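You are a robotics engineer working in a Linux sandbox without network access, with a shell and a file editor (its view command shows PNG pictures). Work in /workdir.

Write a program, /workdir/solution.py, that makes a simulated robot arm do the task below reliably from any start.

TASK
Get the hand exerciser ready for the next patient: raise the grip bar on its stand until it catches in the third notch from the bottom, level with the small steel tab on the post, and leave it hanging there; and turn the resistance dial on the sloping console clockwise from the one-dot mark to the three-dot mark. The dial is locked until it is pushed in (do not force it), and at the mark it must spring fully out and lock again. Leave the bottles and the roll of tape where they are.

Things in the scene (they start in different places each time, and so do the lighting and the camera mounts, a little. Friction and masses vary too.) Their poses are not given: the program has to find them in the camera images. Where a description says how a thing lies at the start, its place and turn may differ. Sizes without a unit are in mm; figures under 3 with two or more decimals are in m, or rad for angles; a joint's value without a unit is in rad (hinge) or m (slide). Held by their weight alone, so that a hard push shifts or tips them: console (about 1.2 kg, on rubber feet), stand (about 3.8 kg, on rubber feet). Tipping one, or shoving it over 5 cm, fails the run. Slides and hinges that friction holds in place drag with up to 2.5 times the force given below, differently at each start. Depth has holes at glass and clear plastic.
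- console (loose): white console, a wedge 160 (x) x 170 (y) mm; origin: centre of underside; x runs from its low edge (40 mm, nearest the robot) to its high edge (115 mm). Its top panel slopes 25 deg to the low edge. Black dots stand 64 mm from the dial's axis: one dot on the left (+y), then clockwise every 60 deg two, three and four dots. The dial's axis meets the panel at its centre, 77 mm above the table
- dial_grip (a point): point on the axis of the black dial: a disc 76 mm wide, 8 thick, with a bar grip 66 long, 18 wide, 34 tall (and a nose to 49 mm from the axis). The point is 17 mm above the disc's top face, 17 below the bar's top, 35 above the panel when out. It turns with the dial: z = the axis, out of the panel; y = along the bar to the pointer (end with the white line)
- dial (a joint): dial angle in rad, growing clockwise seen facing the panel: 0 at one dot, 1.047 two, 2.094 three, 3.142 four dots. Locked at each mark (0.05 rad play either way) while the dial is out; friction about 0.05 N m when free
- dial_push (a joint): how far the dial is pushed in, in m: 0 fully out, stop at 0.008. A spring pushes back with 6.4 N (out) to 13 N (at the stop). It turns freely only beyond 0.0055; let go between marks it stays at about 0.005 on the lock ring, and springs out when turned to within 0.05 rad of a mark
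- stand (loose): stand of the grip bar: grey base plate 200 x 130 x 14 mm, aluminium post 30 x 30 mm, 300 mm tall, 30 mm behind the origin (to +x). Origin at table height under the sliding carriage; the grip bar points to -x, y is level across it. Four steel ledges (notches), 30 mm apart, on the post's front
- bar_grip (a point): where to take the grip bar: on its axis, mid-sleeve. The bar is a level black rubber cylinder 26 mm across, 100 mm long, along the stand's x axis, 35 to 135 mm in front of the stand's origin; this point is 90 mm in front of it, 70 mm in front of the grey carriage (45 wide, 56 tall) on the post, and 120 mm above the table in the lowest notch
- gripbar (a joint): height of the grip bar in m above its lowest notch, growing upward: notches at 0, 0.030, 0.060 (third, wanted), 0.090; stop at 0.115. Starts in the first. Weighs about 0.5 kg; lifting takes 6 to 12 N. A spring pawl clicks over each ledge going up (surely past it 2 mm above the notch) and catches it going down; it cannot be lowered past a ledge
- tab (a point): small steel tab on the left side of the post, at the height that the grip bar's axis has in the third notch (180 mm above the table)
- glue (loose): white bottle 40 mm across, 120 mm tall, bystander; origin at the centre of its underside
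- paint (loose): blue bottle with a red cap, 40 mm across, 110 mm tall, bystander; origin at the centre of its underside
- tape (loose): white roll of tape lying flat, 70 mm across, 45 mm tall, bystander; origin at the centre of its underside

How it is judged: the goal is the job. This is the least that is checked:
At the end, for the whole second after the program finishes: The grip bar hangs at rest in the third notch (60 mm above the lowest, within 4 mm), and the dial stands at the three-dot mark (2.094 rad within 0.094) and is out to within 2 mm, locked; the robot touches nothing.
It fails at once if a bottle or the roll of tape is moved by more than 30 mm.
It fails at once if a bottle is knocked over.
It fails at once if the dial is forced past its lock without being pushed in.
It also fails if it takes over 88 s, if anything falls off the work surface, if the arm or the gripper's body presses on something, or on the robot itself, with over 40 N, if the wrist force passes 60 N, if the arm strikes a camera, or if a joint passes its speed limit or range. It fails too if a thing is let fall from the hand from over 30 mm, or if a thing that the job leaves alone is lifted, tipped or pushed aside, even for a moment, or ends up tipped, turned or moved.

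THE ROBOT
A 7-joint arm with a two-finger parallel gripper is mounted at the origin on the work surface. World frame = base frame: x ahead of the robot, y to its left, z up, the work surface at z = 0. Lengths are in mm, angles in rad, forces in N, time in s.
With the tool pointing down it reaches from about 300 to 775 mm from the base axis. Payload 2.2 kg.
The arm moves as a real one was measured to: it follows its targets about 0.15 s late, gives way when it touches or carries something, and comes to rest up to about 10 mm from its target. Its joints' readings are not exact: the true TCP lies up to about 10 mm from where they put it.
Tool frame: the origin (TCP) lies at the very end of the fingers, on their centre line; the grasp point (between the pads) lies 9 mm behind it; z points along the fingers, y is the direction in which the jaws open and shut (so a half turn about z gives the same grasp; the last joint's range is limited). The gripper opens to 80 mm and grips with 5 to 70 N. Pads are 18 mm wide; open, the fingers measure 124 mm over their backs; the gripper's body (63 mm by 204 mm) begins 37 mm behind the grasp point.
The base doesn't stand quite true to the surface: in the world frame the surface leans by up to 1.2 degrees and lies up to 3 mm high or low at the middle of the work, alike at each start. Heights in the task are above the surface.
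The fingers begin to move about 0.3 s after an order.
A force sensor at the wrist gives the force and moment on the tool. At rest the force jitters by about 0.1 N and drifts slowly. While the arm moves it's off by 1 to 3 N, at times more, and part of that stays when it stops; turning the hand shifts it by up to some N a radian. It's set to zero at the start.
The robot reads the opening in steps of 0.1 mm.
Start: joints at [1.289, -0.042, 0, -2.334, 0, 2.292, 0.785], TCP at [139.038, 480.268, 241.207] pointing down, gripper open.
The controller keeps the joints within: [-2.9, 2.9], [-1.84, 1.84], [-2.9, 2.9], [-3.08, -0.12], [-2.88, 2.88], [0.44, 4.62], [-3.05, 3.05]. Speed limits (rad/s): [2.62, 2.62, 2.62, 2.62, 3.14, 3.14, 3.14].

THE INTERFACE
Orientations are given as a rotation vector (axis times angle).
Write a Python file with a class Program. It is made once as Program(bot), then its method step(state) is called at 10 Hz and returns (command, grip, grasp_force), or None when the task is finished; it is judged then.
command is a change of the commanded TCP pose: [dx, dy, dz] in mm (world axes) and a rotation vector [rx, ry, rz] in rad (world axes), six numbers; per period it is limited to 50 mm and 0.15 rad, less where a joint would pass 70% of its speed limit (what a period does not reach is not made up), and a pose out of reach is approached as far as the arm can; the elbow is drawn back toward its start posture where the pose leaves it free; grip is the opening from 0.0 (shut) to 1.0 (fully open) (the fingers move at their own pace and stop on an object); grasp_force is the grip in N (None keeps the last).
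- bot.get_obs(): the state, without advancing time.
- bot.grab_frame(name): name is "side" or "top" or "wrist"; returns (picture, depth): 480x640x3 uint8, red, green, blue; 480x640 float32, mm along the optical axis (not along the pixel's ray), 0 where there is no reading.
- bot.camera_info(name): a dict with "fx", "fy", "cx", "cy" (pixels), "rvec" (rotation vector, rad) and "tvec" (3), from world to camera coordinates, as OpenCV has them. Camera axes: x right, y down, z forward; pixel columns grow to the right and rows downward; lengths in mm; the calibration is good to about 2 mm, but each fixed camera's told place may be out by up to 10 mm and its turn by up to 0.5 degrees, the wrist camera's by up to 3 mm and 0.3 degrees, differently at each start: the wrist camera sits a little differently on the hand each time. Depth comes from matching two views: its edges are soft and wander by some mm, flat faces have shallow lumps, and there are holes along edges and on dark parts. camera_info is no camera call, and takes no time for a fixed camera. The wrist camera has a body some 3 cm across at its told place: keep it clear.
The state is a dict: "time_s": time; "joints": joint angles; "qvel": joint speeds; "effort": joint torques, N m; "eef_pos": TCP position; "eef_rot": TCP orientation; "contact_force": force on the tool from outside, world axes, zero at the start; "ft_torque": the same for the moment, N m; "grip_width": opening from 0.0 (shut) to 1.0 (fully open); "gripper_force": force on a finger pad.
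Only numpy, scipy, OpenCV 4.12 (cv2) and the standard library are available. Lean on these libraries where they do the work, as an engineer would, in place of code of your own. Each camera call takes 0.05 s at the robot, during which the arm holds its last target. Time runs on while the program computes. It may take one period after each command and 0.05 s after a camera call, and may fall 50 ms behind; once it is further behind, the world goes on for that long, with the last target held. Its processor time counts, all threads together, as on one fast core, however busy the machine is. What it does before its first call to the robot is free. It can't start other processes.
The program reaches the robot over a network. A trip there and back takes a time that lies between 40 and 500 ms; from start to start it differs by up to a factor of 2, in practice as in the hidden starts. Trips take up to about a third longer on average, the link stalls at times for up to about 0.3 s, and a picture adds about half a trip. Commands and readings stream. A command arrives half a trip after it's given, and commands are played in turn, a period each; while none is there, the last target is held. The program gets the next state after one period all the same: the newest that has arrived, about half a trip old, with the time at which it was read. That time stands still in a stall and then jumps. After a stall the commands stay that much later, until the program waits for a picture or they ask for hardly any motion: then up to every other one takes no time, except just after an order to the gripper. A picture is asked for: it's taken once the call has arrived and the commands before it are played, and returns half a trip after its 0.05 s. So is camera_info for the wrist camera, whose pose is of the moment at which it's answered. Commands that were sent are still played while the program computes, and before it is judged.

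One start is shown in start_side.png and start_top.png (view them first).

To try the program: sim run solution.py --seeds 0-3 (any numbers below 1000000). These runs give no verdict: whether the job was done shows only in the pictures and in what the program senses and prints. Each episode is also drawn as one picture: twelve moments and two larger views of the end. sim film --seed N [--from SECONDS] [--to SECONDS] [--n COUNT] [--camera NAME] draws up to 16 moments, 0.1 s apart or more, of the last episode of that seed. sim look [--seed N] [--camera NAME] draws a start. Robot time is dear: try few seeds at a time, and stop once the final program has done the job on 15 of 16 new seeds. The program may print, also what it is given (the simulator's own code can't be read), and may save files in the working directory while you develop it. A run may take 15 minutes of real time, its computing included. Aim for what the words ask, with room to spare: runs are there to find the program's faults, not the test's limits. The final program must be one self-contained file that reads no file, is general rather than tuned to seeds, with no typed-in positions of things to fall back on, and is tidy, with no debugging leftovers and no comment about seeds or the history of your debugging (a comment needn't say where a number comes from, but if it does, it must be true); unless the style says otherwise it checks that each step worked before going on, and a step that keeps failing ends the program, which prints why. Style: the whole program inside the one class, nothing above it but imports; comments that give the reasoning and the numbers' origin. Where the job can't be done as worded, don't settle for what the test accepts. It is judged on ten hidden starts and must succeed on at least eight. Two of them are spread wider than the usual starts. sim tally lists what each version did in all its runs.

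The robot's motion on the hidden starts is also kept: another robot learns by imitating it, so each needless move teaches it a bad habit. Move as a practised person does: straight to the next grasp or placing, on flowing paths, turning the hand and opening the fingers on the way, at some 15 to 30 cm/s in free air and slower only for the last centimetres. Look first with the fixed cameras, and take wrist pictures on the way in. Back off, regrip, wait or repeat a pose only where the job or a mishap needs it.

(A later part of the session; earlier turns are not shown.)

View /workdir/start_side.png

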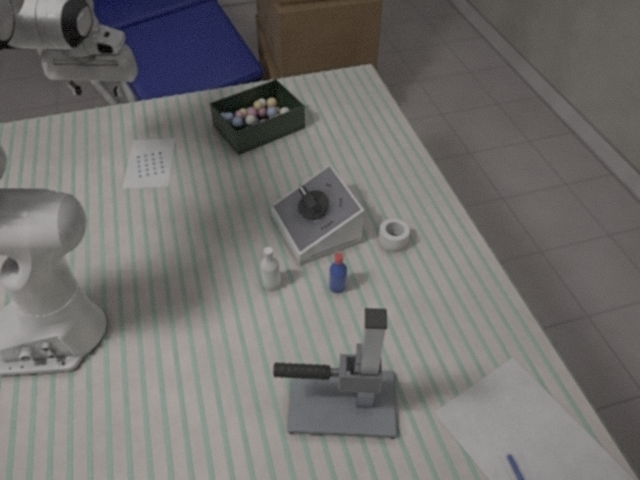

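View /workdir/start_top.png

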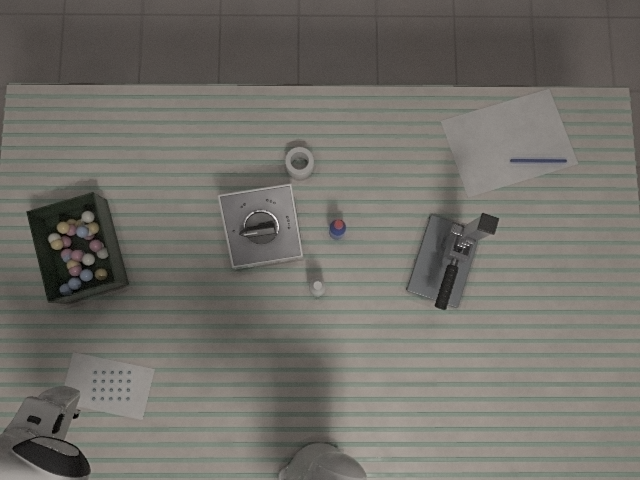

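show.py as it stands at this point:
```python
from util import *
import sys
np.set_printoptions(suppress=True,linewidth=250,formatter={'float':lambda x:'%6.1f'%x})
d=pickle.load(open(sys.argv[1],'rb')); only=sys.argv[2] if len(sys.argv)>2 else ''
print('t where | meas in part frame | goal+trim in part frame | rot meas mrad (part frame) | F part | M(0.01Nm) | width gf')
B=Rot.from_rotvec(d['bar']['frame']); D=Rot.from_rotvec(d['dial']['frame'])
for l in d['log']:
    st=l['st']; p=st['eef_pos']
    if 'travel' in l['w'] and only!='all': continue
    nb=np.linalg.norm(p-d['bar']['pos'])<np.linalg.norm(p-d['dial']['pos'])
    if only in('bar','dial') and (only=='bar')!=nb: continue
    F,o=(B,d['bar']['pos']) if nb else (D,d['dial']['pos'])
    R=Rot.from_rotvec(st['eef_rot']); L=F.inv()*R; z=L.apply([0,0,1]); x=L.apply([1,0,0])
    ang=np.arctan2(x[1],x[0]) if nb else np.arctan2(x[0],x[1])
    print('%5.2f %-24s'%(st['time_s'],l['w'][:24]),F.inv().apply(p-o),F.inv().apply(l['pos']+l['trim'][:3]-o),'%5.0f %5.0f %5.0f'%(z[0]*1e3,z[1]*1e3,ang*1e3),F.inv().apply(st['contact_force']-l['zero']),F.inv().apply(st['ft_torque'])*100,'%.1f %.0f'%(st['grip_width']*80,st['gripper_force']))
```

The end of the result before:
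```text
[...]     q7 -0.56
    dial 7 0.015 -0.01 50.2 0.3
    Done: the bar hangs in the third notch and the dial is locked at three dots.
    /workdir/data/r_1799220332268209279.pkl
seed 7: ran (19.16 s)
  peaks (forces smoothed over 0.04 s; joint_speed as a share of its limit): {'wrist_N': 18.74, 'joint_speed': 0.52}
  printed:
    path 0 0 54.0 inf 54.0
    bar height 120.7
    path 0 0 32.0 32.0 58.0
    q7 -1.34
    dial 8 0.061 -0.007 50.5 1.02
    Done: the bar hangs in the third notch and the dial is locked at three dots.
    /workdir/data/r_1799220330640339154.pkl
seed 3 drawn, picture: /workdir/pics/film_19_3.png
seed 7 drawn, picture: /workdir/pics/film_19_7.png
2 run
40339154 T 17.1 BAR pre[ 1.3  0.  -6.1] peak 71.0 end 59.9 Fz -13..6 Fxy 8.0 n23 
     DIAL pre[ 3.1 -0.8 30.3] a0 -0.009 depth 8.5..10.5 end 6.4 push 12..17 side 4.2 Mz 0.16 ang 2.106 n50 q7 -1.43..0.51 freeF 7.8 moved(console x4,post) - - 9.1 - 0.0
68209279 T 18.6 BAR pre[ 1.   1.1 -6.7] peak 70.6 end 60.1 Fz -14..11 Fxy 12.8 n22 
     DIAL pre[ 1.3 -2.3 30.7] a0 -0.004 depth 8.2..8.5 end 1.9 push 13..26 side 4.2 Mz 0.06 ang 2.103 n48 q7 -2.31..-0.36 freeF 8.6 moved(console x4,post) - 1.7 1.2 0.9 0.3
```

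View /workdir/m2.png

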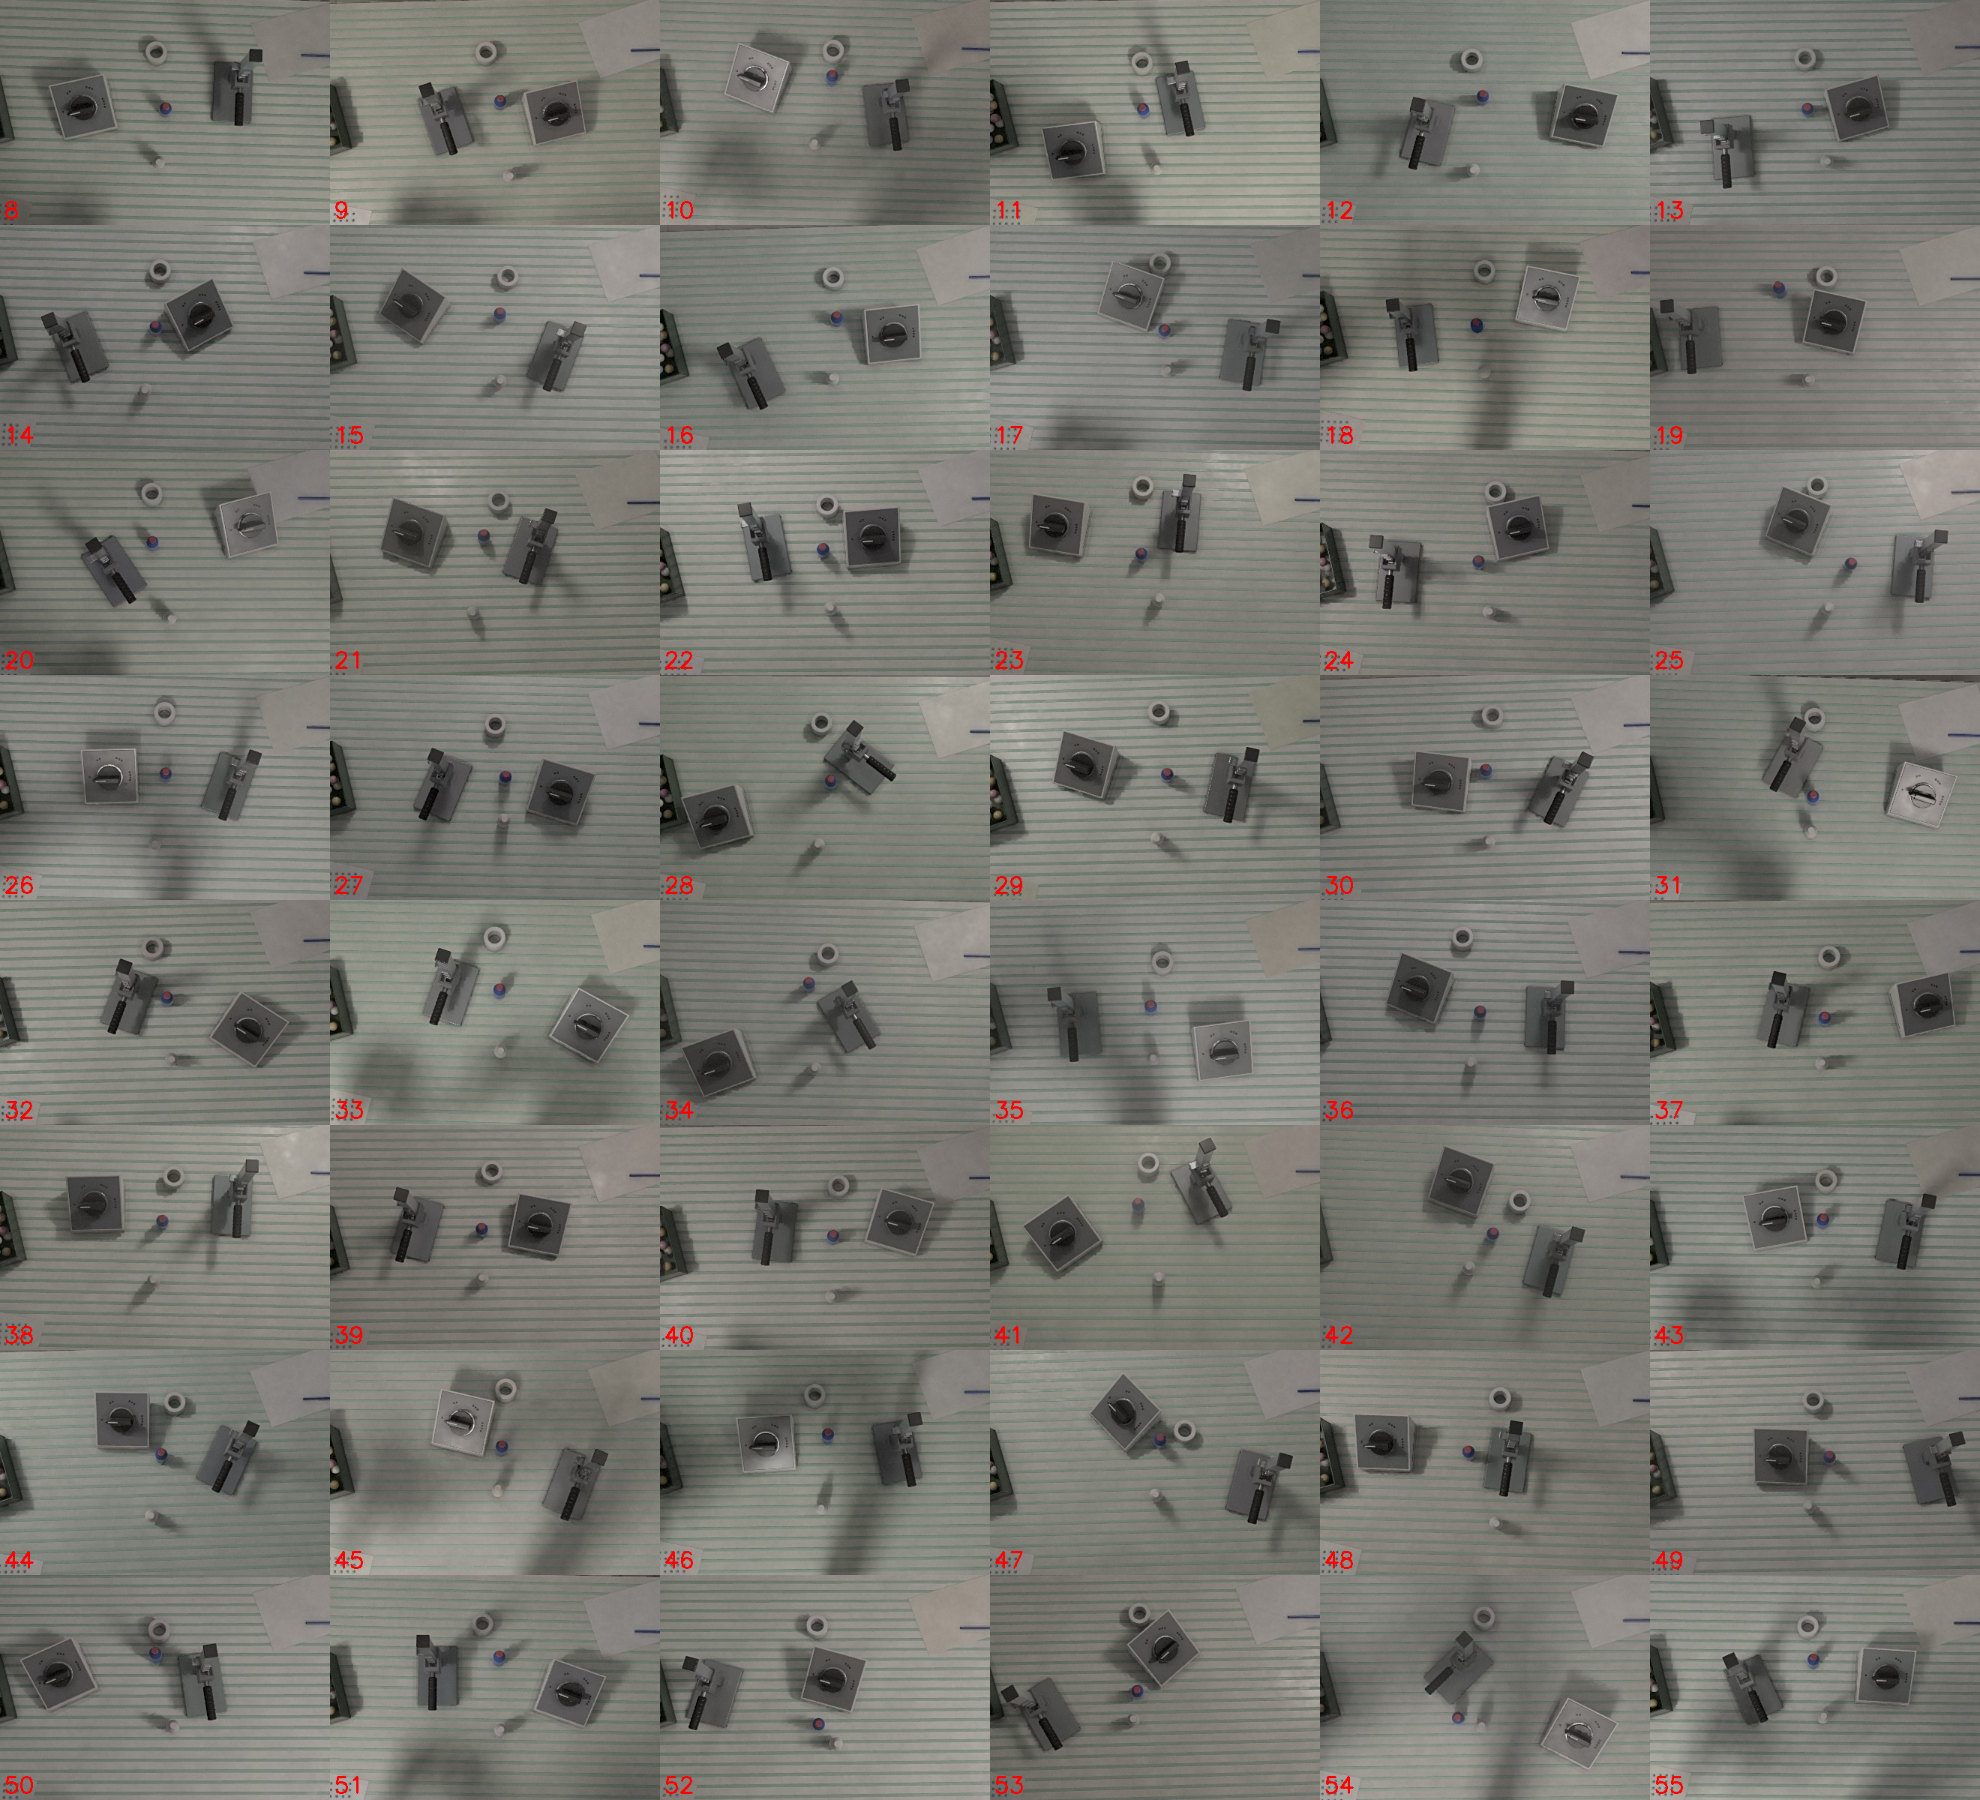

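```bash
cd /workdir; python3 show.py data/r_1799220330640339154.pkl dial | cut -c1-190
```

```bash
cd /workdir; python3 show.py data/r_1799220332268209279.pkl dial | cut -c1-190 | head -42
```

View /workdir/m.png

```text
t where | meas in part frame | goal+trim in part frame | rot meas mrad (part frame) | F part | M(0.01Nm) | width gf
 8.84 grasp:258                [  -1.1   13.9  110.3] [   5.9    7.1   96.2]   -48    16    56 [  -0.2   -1.2    0.2] [  -4.6   62.9    3.1] 51.9 0
 9.10 grasp:258                [   0.8   13.7  104.2] [   5.2    1.6   84.4]   -44    18    47 [  -0.3   -0.4    0.0] [  -1.1   62.7    3.1] 51.9 0
 9.20 grasp:258                [   1.4   13.4  104.3] [   4.7   -2.1   72.0]   -42    18    46 [  -0.0   -0.2    0.4] [   1.3   64.5    2.7] 51.9 0
 9.30 grasp:258                [   1.1   11.8  102.5] [   4.7   -2.6   59.2]   -35    16    38 [   0.1   -0.2    1.4] [   2.6   61.6    2.2] 51.9 0
 9.40 grasp:258                [  -0.9    8.0   95.4] [   5.0   -2.4   47.7]   -23    11    24 [  -0.6   -0.1    1.3] [   0.4   65.5    2.5] 51.9 0
 9.50 grasp:258                [  -3.6    3.9   83.2] [   5.5   -2.4   38.4]   -16     6     9 [  -0.8   -1.8    1.3] [  -4.1   69.6    3.0] 51.9 0
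 9.60 grasp:258                [  -4.9    1.8   68.8] [   5.9   -2.5   31.9]   -14     4     1 [  -0.9    0.8    1.2] [  -2.3   70.8    1.9] 51.9 0
 9.70 grasp:258                [  -4.2    1.8   55.4] [   6.4   -2.7   28.2]   -12     4     1 [  -0.6   -0.0    0.2] [  -1.6   69.1    2.9] 51.9 0
 9.80 grasp:258                [  -2.8    2.3   44.5] [   6.7   -3.0   26.8]   -10     4     3 [  -0.8   -0.2   -0.1] [   0.8   68.7    3.3] 51.9 0
 9.90 grasp:258                [  -1.4    2.2   36.8] [   6.9   -3.3   26.6]    -7     4     7 [   0.2   -1.0   -0.2] [   0.9   68.3    3.1] 51.9 0
10.00 grasp:281                [  -0.2    1.6   32.3] [   6.9   -3.4   26.6]    -3     4     9 [   0.0    0.0    0.0] [  -0.6   68.4    2.1] 51.9 0
10.10 grasp:281                [   0.9    0.8   30.3] [   6.8   -3.5   26.6]    -1     4     6 [   0.0    0.0    0.0] [  -0.1   69.3    2.4] 51.9 0
10.20 grasp:281                [   1.7   -0.0   30.1] [   6.6   -3.5   26.6]     1     3    -1 [   0.0    0.0    0.0] [  -0.6   70.3    3.3] 51.9 0
10.30 grasp:281                [   2.2   -0.6   30.3] [   6.3   -3.5   26.6]     2     3    -7 [   0.0    0.0    0.0] [  -1.0   69.9    3.0] 51.9 0
10.40 grasp:281                [   2.7   -0.8   30.4] [   6.0   -3.4   26.6]     2     3   -10 [   0.0    0.0    0.0] [  -0.7   69.9    2.8] 50.9 0
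10.50 grasp:281                [   3.1   -0.8   30.3] [   6.0   -3.4   26.6]     2     3   -12 [   0.2    0.6   -0.3] [   0.4   69.2    1.9] 42.8 0
10.60 grasp:281                [   3.4   -0.8   30.1] [   6.0   -3.4   26.6]     2     3   -11 [   0.2    0.6   -0.4] [   0.3   69.8    2.8] 33.1 0
10.70 grasp:281                [   2.8   -0.9   29.6] [   6.0   -3.4   26.6]     0     3   -10 [  -2.9    1.0    0.9] [  -4.4  121.4    1.9] 23.2 1
10.80 push_and_turn:178>slide: [   1.2   -0.8   29.0] [   6.0   -3.4   25.9]    -2     3    -9 [  -2.6   -0.2    1.4] [ -18.9  121.1    1.7] 17.6 50
10.90 push_and_turn:178>slide: [   1.2   -0.9   29.0] [   5.9   -3.3   22.0]    -3     3    -9 [  -2.4    1.1    2.1] [  13.4  125.3    2.0] 17.6 50
11.00 push_and_turn:178>slide: [   1.2   -0.8   29.0] [   5.9   -3.3   17.4]    -3     3    -9 [  -2.4    1.3    2.7] [  14.2  123.8    2.4] 17.6 50
11.10 push_and_turn:178>slide: [   1.2   -0.8   29.0] [   5.9   -3.3   12.9]    -4     3    -9 [  -2.5    1.2    3.4] [  14.0  119.9    1.1] 17.6 50
11.20 push_and_turn:178>slide: [   1.1   -0.7   28.7] [   5.9   -3.3    8.9]    -4     3    -9 [  -2.7    1.1    5.9] [  17.9  122.7    0.9] 17.6 50
11.30 push_and_turn:178>slide: [   1.0   -0.6   27.6] [   5.9   -3.3    6.0]    -3     1    -9 [  -0.9    0.5    6.5] [  16.6   84.0   -2.4] 17.6 50
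11.37 push_and_turn:178>slide: [   0.9   -0.6   26.3] [   5.9   -3.3    4.3]    -1    -1    -9 [  -0.8    0.8    7.0] [  17.2   88.0   -2.6] 17.6 50
11.37 push_and_turn:178>slide: [   0.9   -0.6   26.3] [   5.9   -3.3    3.6]    -1    -1    -9 [  -0.8    0.8    7.0] [  17.2   88.0   -2.6] 17.6 50
11.37 push_and_turn:178>slide: [   0.9   -0.6   26.3] [   5.9   -3.3    3.6]    -1    -1    -9 [  -0.8    0.8    7.0] [  17.2   88.0   -2.6] 17.6 50
11.70 push_and_turn:179>creep: [   1.3   -0.4   20.6] [   5.9   -3.3    3.6]     1    -3    -9 [  -1.6    1.0   12.1] [  39.8  128.4   -1.8] 17.6 50
11.80 push_and_turn:181>turn:2 [   1.3   -0.5   20.5] [   5.9   -3.3    3.0]     1    -3    -9 [  -1.9    0.8   12.4] [  43.2  131.3   -2.9] 17.6 50
11.90 push_and_turn:181>turn:2 [   1.5   -0.4   20.4] [   5.8   -3.4    2.6]     1    -3    -9 [  -1.5    1.5   13.5] [  42.3  121.2   -3.0] 17.6 50
11.93 push_and_turn:181>turn:2 [   1.5   -0.4   20.4] [   5.8   -3.5    2.2]     1    -3    -9 [  -1.1    1.0   13.5] [  42.6  120.7   -3.2] 17.6 50
12.10 push_and_turn:181>turn:2 [   1.8   -0.4   20.2] [   5.7   -3.6    1.9]     0    -3   -10 [  -1.4    1.1   13.6] [  45.7  117.6   -3.5] 17.6 50
12.20 push_and_turn:181>turn:2 [   2.0   -0.4   20.1] [   5.7   -3.7    1.6]     0    -3    -9 [  -1.2    1.1   13.8] [  47.2  117.3   -1.5] 17.6 50
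12.30 push_and_turn:181>turn:2 [   2.1   -0.4   20.0] [   5.6   -3.8    1.3]     0    -4    -5 [  -1.0    1.3   14.4] [  50.2  114.4   10.6] 17.6 50
12.40 push_and_turn:181>turn:2 [   2.2   -0.4   20.0] [   5.5   -3.9    1.0]     1    -4    16 [  -1.5    1.5   14.9] [  50.0  117.3   12.1] 17.6 50
12.50 push_and_turn:181>turn:2 [   2.3   -0.5   19.8] [   5.3   -4.0    0.9]     1    -4    62 [  -2.0    1.5   15.4] [  54.3  116.3   11.8] 17.6 50
12.60 push_and_turn:181>turn:2 [   2.3   -0.6   19.7] [   5.2   -4.1    0.7]     2    -3   138 [  -1.2    1.2   13.6] [  60.9  117.6   12.0] 17.6 50
12.70 push_and_turn:181>turn:2 [   2.3   -0.7   19.5] [   5.1   -4.2    0.6]     3    -1   231 [  -1.5    2.4   15.7] [  62.9  123.8   11.8] 17.6 50
12.80 push_and_turn:181>turn:2 [   2.3   -0.9   19.4] [   4.9   -4.2    0.5]     5     1   331 [  -0.6    2.0   15.5] [  63.5  130.4   12.3] 17.6 50
12.90 push_and_turn:181>turn:2 [   2.3   -0.9   19.2] [   4.8   -4.2    0.5]     6     3   434 [  -0.9    2.9   16.4] [  56.4  137.1   12.1] 17.6 50
13.00 push_and_turn:181>turn:2 [   2.2   -0.9   19.1] [   4.6   -4.2    0.4]     8     4   538 [  -0.4    2.1   15.2] [  49.1  143.8   12.7] 17.6 50
13.10 push_and_turn:181>turn:2 [   2.1   -0.9   19.0] [   4.5   -4.2    0.4]    10     5   642 [  -0.2    1.4   16.1] [  44.5  148.8   13.4] 17.6 50
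13.20 push_and_turn:181>turn:2 [   2.0   -0.8   18.9] [   4.4   -4.2    0.3]    11     6   747 [  -1.4    1.0   15.0] [  38.4  153.2   13.6] 17.6 50
13.30 push_and_turn:181>turn:2 [   1.9   -0.6   18.9] [   4.2   -4.2    0.2]    13     7   852 [  -0.4    0.9   14.6] [  32.3  155.8   13.2] 17.6 50
13.40 push_and_turn:181>turn:2 [   1.8   -0.5   18.8] [   4.1   -4.2    0.1]    14     7   957 [  -2.0    0.3   15.6] [  33.7  157.9   12.9] 17.6 50
13.50 push_and_turn:181>turn:2 [   1.8   -0.3   18.7] [   3.9   -4.1   -0.0]    16     7  1062 [  -1.2    1.6   15.4] [  35.9  159.6   13.5] 17.6 50
13.60 push_and_turn:181>turn:2 [   1.7   -0.1   18.7] [   3.8   -4.1   -0.1]    17     7  1166 [  -0.2    1.4   13.4] [  41.4  139.8   11.5] 17.6 50
13.70 push_and_turn:181>turn:2 [   1.8    0.1   18.6] [   3.7   -4.0   -0.2]    19     6  1270 [  -1.1    0.9   15.3] [  41.2  153.4   13.0] 17.6 50
13.80 push_and_turn:181>turn:2 [   1.9    0.3   18.5] [   3.6   -3.9   -0.4]    20     5  1375 [   0.1    1.5   15.9] [  47.7  151.0   12.0] 17.6 50
13.90 push_and_turn:181>turn:2 [   1.9    0.6   18.5] [   3.5   -3.8   -0.5]    22     4  1479 [  -1.7    2.0   15.1] [  46.9  148.1   13.1] 17.6 50
14.00 push_and_turn:181>turn:2 [   1.9    0.8   18.5] [   3.5   -3.8   -0.5]    23     3  1584 [  -1.7    2.0   15.6] [  55.9  149.1   12.1] 17.6 50
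14.10 push_and_turn:181>turn:2 [   1.9    1.1   18.5] [   3.5   -3.8   -0.6]    24     2  1688 [  -0.8    2.7   16.8] [  59.7  151.5   12.1] 17.6 50
14.20 push_and_turn:181>turn:2 [   2.0    1.4   18.5] [   3.4   -3.7   -0.6]    25     1  1792 [  -1.0    2.6   17.1] [  62.6  145.3   12.4] 17.6 50
14.30 push_and_turn:181>turn:2 [   2.1    1.7   18.5] [   3.4   -3.7   -0.6]    26    -0  1891 [  -1.8    2.3   16.7] [  62.3  152.4   11.1] 17.6 50
14.40 push_and_turn:181>turn:2 [   2.2    1.9   18.5] [   3.4   -3.6   -0.6]    27    -1  1971 [  -0.2    3.1   16.8] [  60.6  157.8    8.9] 17.6 50
14.50 push_and_turn:181>turn:2 [   2.3    2.0   18.6] [   3.4   -3.6   -0.6]    27    -2  2023 [  -0.7    3.1   15.5] [  83.3  138.7    9.4] 17.6 50
14.60 push_and_turn:181>turn:2 [   2.3    2.1   18.5] [   3.4   -3.5   -0.6]    27    -2  2051 [  -0.8    4.2   17.3] [  87.1  146.3   10.2] 17.6 50
14.70 push_and_turn:181>turn:2 [   2.4    2.2   18.5] [   3.4   -3.4   -0.6]    27    -1  2066 [  -0.9    2.4   17.1] [  55.2  149.3    8.3] 17.6 50
14.80 push_and_turn:189>slide: [   2.9    2.2   18.3] [   3.4   -3.4    0.3]    27    -2  2073 [  -1.0    1.7   17.1] [  38.5  154.3    9.2] 17.6 50
14.90 push_and_turn:189>slide: [   3.5    2.0   18.0] [   3.4   -3.4    5.7]    26    -2  2077 [  -0.4    2.0   17.5] [  48.9  146.7    8.9] 17.6 50
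15.00 push_and_turn:189>slide: [   4.1    1.8   17.7] [   3.4   -3.4   12.0]    26    -3  2085 [  -0.9    2.0   17.1] [  53.2  144.4    9.4] 17.6 50
15.10 push_and_turn:189>slide: [   4.7    1.7   17.4] [   3.4   -3.4   18.3]    25    -3  2094 [  -0.3    2.3   17.6] [  59.7  140.0    8.5] 17.6 50
15.20 push_and_turn:189>slide: [   5.3    1.5   17.1] [   3.4   -3.4   23.7]    24    -4  2100 [  -0.3    2.2   16.7] [  62.7  135.3    8.3] 17.6 50
15.30 push_and_turn:189>slide: [   5.6    1.4   17.0] [   3.4   -3.4   27.6]    23    -4  2103 [  -0.4    2.3   17.2] [  70.1  131.9    8.1] 17.6 50
15.40 push_and_turn:189>slide: [   5.8    1.3   16.9] [   3.4   -3.4   30.0]    23    -4  2104 [  -0.5    2.8   15.1] [  77.8  126.8    8.2] 17.6 50
15.50 push_and_turn:189>slide: [   5.9    1.4   17.2] [   3.4   -3.3   30.9]    22    -4  2105 [  -0.0    2.9   10.5] [  80.5  109.7    7.7] 17.6 50
15.60 push_and_turn:189>slide: [   6.1    1.3   19.1] [   3.4   -3.3   31.0]    21    -5  2106 [  -0.8    2.8    8.9] [  85.4  113.0    7.5] 17.6 50
15.70 push_and_turn:190>creep: [   6.1    1.3   22.6] [   3.3   -3.2   31.0]    22    -6  2106 [   0.6    2.4    5.5] [  86.0  106.7    7.5] 17.6 50
15.80 release:290              [   5.8    1.3   25.6] [   3.3   -3.2   31.0]    22    -8  2107 [   1.6    0.5   -4.2] [  38.7   75.8   -0.9] 17.6 50
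15.90 release:290              [   5.4    1.1   25.6] [   3.3   -3.2   31.0]    21    -8  2108 [   1.3    2.1    0.2] [  70.3   76.1    1.4] 17.6 50
16.00 back_off:297             [   5.4    1.1   25.6] [   3.3   -3.2   31.5]    20    -7  2108 [   1.4    2.3    0.4] [  73.3   68.9    2.6] 17.6 50
16.10 back_off:297             [   5.5    1.2   25.6] [   3.3   -3.2   35.4]    19    -7  2108 [   1.3    2.1    0.2] [  71.5   63.5    1.9] 17.6 50
16.20 back_off:297             [   5.5    1.3   25.6] [   3.3   -3.2   44.0]    18    -6  2108 [   1.5    2.1   -0.0] [  70.9   61.5    2.6] 17.6 50
16.30 back_off:297             [   5.5    1.3   25.5] [   3.3   -3.2   56.0]    18    -6  2108 [   1.4    2.2    0.1] [  69.3   58.3    3.1] 17.6 50
16.40 back_off:297             [   5.5    1.2   25.5] [   3.3   -3.2   68.5]    17    -5  2109 [   0.1    0.4   -0.7] [  18.4   68.8   -1.8] 18.7 0
16.50 back_off:297             [   4.1   -1.4   25.7] [   3.3   -3.2   80.8]    15    -8  2111 [   0.2   -0.3   -0.5] [   3.6   70.8   -1.3] 26.8 0
16.60 back_off:297             [   3.6   -3.7   27.5] [   3.3   -3.2   91.5]    15   -10  2112 [  -0.3   -0.9   -1.1] [   0.8   72.3   -1.5] 36.5 0
16.70 back_off:297             [   5.3   -4.6   33.3] [   3.3   -3.2   99.3]    20   -13  2112 [   0.5   -0.2   -1.6] [   2.8   71.0   -1.9] 46.5 0
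16.80 back_off:297             [   8.1   -4.7   43.8] [   3.3   -3.2  104.0]    30   -18  2113 [   1.3   -0.7   -1.2] [   5.0   69.4   -2.6] 51.3 0
16.90 back_off:297             [  10.4   -4.5   57.0] [   3.3   -3.2  105.8]    40   -22  2113 [  -0.5   -1.3   -0.0] [   4.4   69.3   -1.8] 51.9 0
17.00 back_off:297             [  11.1   -3.8   70.4] [   3.3   -3.2  106.0]    43   -22  2113 [  -0.4   -0.7   -0.3] [   5.3   70.8   -2.3] 51.9 0
17.10                          [  10.8   -3.2   82.6] [   3.3   -3.2  106.0]    44   -20  2113 [   0.4    0.1   -0.6] [   4.9   70.8   -1.7] 51.9 0
```

```text
t where | meas in part frame | goal+trim in part frame | rot meas mrad (part frame) | F part | M(0.01Nm) | width gf
 9.39 grasp:258                [  -2.0    5.5  112.8] [   5.1    4.0   99.0]   -36    15    49 [  -0.5   -2.4    0.0] [ -13.6   64.3    3.6] 51.9 0
 9.74 grasp:258                [   0.4    9.8  103.3] [   5.0    2.3   94.6]   -27    18    14 [   0.7   -0.8    0.0] [  -4.1   63.0    2.8] 51.9 0
 9.84 grasp:258                [   0.5    8.5  103.3] [   5.0    1.5   92.1]   -26    18    14 [   0.4   -0.5    0.1] [  -1.5   63.3    3.8] 51.9 0
 9.94 grasp:258                [  -0.4    6.3  102.7] [   5.1    1.2   90.4]   -25    22    20 [   0.5   -1.0    0.7] [  -5.2   63.7    2.8] 51.9 0
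10.05 grasp:258                [  -1.5    4.0  100.4] [   5.3    1.3   89.4]   -23    31    26 [  -0.1   -0.4   -0.4] [  -9.6   67.7    3.5] 51.9 0
10.15 grasp:258                [  -1.2    3.9   98.1] [   5.5    1.3   88.5]   -17    36    26 [  -0.4   -1.3   -0.3] [ -12.6   69.4    3.9] 51.9 0
10.24 grasp:258                [   0.7    5.5   96.5] [   5.5    0.9   87.5]   -11    33    20 [   0.8   -1.2   -0.3] [  -5.4   66.3    5.2] 51.9 0
10.34 grasp:258                [   2.5    6.7   94.6] [   5.2    0.1   85.3]    -8    26    11 [  -0.0   -0.9   -0.2] [  -5.8   65.2    3.8] 51.9 0
10.44 grasp:258                [   2.9    7.7   92.7] [   4.8   -1.3   81.5]    -9    20     5 [  -0.7   -0.8   -0.2] [  -1.7   66.5    4.3] 51.9 0
10.54 grasp:258                [   2.7    7.1   91.3] [   4.3   -3.2   73.7]   -10    14     2 [   0.6   -0.2    0.5] [  -3.0   65.9    3.1] 51.9 0
10.64 grasp:258                [   2.1    5.8   90.3] [   4.0   -4.1   61.1]    -9    11     2 [  -0.3   -0.8   -0.2] [  -3.9   67.7    2.6] 51.9 0
10.74 grasp:258                [   1.6    4.3   89.0] [   3.9   -4.2   49.0]    -4    10     2 [   0.1   -0.1   -0.4] [  -3.5   69.1    2.6] 51.9 0
10.84 grasp:258                [   1.4    2.4   86.4] [   3.8   -4.2   39.4]     3    10     3 [  -0.2   -0.1    0.0] [  -4.0   69.2    2.3] 51.9 0
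10.94 grasp:258                [   1.4    0.4   80.4] [   3.6   -4.2   32.6]    11     6     1 [   0.0   -1.0    0.7] [  -4.7   69.7    2.3] 51.9 0
11.04 grasp:258                [   0.8   -0.8   70.1] [   3.5   -4.1   28.8]    13    -1    -3 [  -0.2   -0.6    1.0] [  -4.8   70.0    2.1] 51.9 0
11.14 grasp:258                [  -0.4   -1.1   57.4] [   3.6   -4.0   27.4]     7    -8    -6 [  -0.4   -0.6   -1.1] [  -2.7   70.4    1.8] 51.9 0
11.24 grasp:258                [  -1.4   -1.4   45.5] [   3.7   -3.8   27.2]     0   -16    -9 [  -0.8    0.1    0.2] [  -0.7   71.4    2.1] 51.9 0
11.34 grasp:281                [  -1.4   -1.8   36.9] [   3.9   -3.6   27.2]    -4   -21   -11 [   0.0    0.0    0.0] [  -0.5   70.3    1.2] 51.9 0
11.44 grasp:281                [  -0.5   -2.2   32.4] [   4.0   -3.3   27.2]    -6   -24   -12 [   0.0    0.0    0.0] [  -1.3   69.8    1.0] 51.9 0
11.54 grasp:281                [   0.6   -2.3   31.2] [   3.9   -3.1   27.2]    -5   -24   -11 [   0.0    0.0    0.0] [  -0.5   68.0    1.9] 51.9 0
11.64 grasp:281                [   1.4   -2.4   31.1] [   3.7   -2.8   27.2]    -3   -23   -10 [   0.0    0.0    0.0] [  -0.6   68.6    1.6] 51.9 0
11.74 grasp:281                [   1.4   -2.4   30.9] [   3.5   -2.5   27.2]    -3   -22    -8 [   0.0    0.0    0.0] [  -0.6   69.5    2.0] 51.8 0
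11.84 grasp:281                [   1.3   -2.3   30.7] [   3.5   -2.5   27.2]    -3   -21    -7 [  -0.2   -0.0   -0.1] [  -0.6   69.0    0.8] 45.2 0
11.94 grasp:281                [   1.0   -2.2   30.5] [   3.5   -2.5   27.2]    -3   -20    -6 [   0.1    0.1    0.1] [  -1.6   69.9    1.7] 35.5 0
12.04 grasp:281                [   0.8   -2.1   30.3] [   3.5   -2.5   27.2]    -3   -19    -5 [  -0.0   -0.2    0.0] [  -0.9   69.9    1.6] 25.6 0
12.14 push_and_turn:178>slide: [  -1.3   -2.0   29.7] [   3.5   -2.5   26.5]    -7   -18    -4 [   1.4   -0.8   -0.2] [ -19.8   29.7   -0.6] 17.6 50
12.24 push_and_turn:178>slide: [  -1.2   -2.0   29.6] [   3.5   -2.5   22.6]    -6   -17    -4 [  -1.9    0.0    5.9] [   0.0  115.7    2.5] 17.6 50
12.34 push_and_turn:178>slide: [  -1.2   -2.0   29.5] [   3.5   -2.5   18.0]    -6   -17    -4 [  -1.8   -0.0    5.8] [   2.8  110.9    2.0] 17.6 50
12.44 push_and_turn:178>slide: [  -1.2   -2.0   29.4] [   3.5   -2.5   13.5]    -6   -16    -4 [  -1.6   -0.2    5.8] [  -4.2  109.5    3.5] 17.6 50
12.54 push_and_turn:178>slide: [  -1.3   -2.0   29.5] [   3.5   -2.5    9.6]    -4   -16    -4 [  -1.6   -0.2    5.2] [ -11.4  115.9    6.1] 17.6 50
12.64 push_and_turn:178>slide: [  -1.4   -2.0   29.5] [   3.5   -2.5    6.7]    -1   -15    -3 [  -1.4   -0.4    5.9] [  -8.7  132.9    6.3] 17.6 50
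12.74 push_and_turn:178>slide: [  -1.5   -2.0   28.2] [   3.5   -2.5    5.0]     1   -16    -3 [  -1.6   -0.4    7.0] [ -14.8  139.0    7.1] 17.6 50
12.84 push_and_turn:178>slide: [  -1.6   -2.0   25.6] [   3.5   -2.5    4.3]     1   -18    -4 [  -1.9   -0.9    9.3] [ -13.1  142.5    5.9] 17.6 50
12.95 push_and_turn:178>slide: [  -1.7   -2.0   22.6] [   3.5   -2.5    4.3]     1   -20    -4 [  -1.3   -0.5   10.9] [ -13.4  148.7    5.4] 17.6 50
13.04 push_and_turn:179>creep: [  -1.6   -2.0   21.4] [   3.5   -2.5    4.3]     1   -21    -3 [  -3.2   -0.2   18.7] [   3.6  182.3    9.3] 17.6 50
13.14 push_and_turn:181>turn:2 [  -1.6   -2.1   21.5] [   3.5   -2.5    4.1]     2   -21    -3 [  -3.0    0.2   15.2] [  12.5  176.4    8.0] 17.6 50
13.24 push_and_turn:181>turn:2 [  -1.7   -2.1   21.5] [   3.3   -2.4    4.1]     2   -21    -3 [  -3.2    0.5   16.6] [  20.8  182.3    9.0] 17.6 50
13.34 push_and_turn:181>turn:2 [  -1.7   -2.1   21.4] [   3.1   -2.3    4.1]     2   -20    -3 [  -3.3    0.9   18.2] [  29.7  186.0   10.0] 17.6 50
13.44 push_and_turn:181>turn:2 [  -1.7   -2.1   21.4] [   2.8   -2.1    4.1]     2   -20    -1 [  -3.0    1.3   18.5] [  34.8  185.3   10.5] 17.6 50
13.54 push_and_turn:181>turn:2 [  -1.7   -2.1   21.4] [   2.5   -1.8    4.1]     3   -20     7 [  -3.7    1.1   17.8] [  38.2  185.1   12.9] 17.6 50
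13.64 push_and_turn:181>turn:2 [  -1.8   -2.1   21.5] [   2.2   -1.5    4.1]     4   -19    45 [  -1.9    0.1   15.3] [  16.6  179.0   13.2] 17.6 50
```

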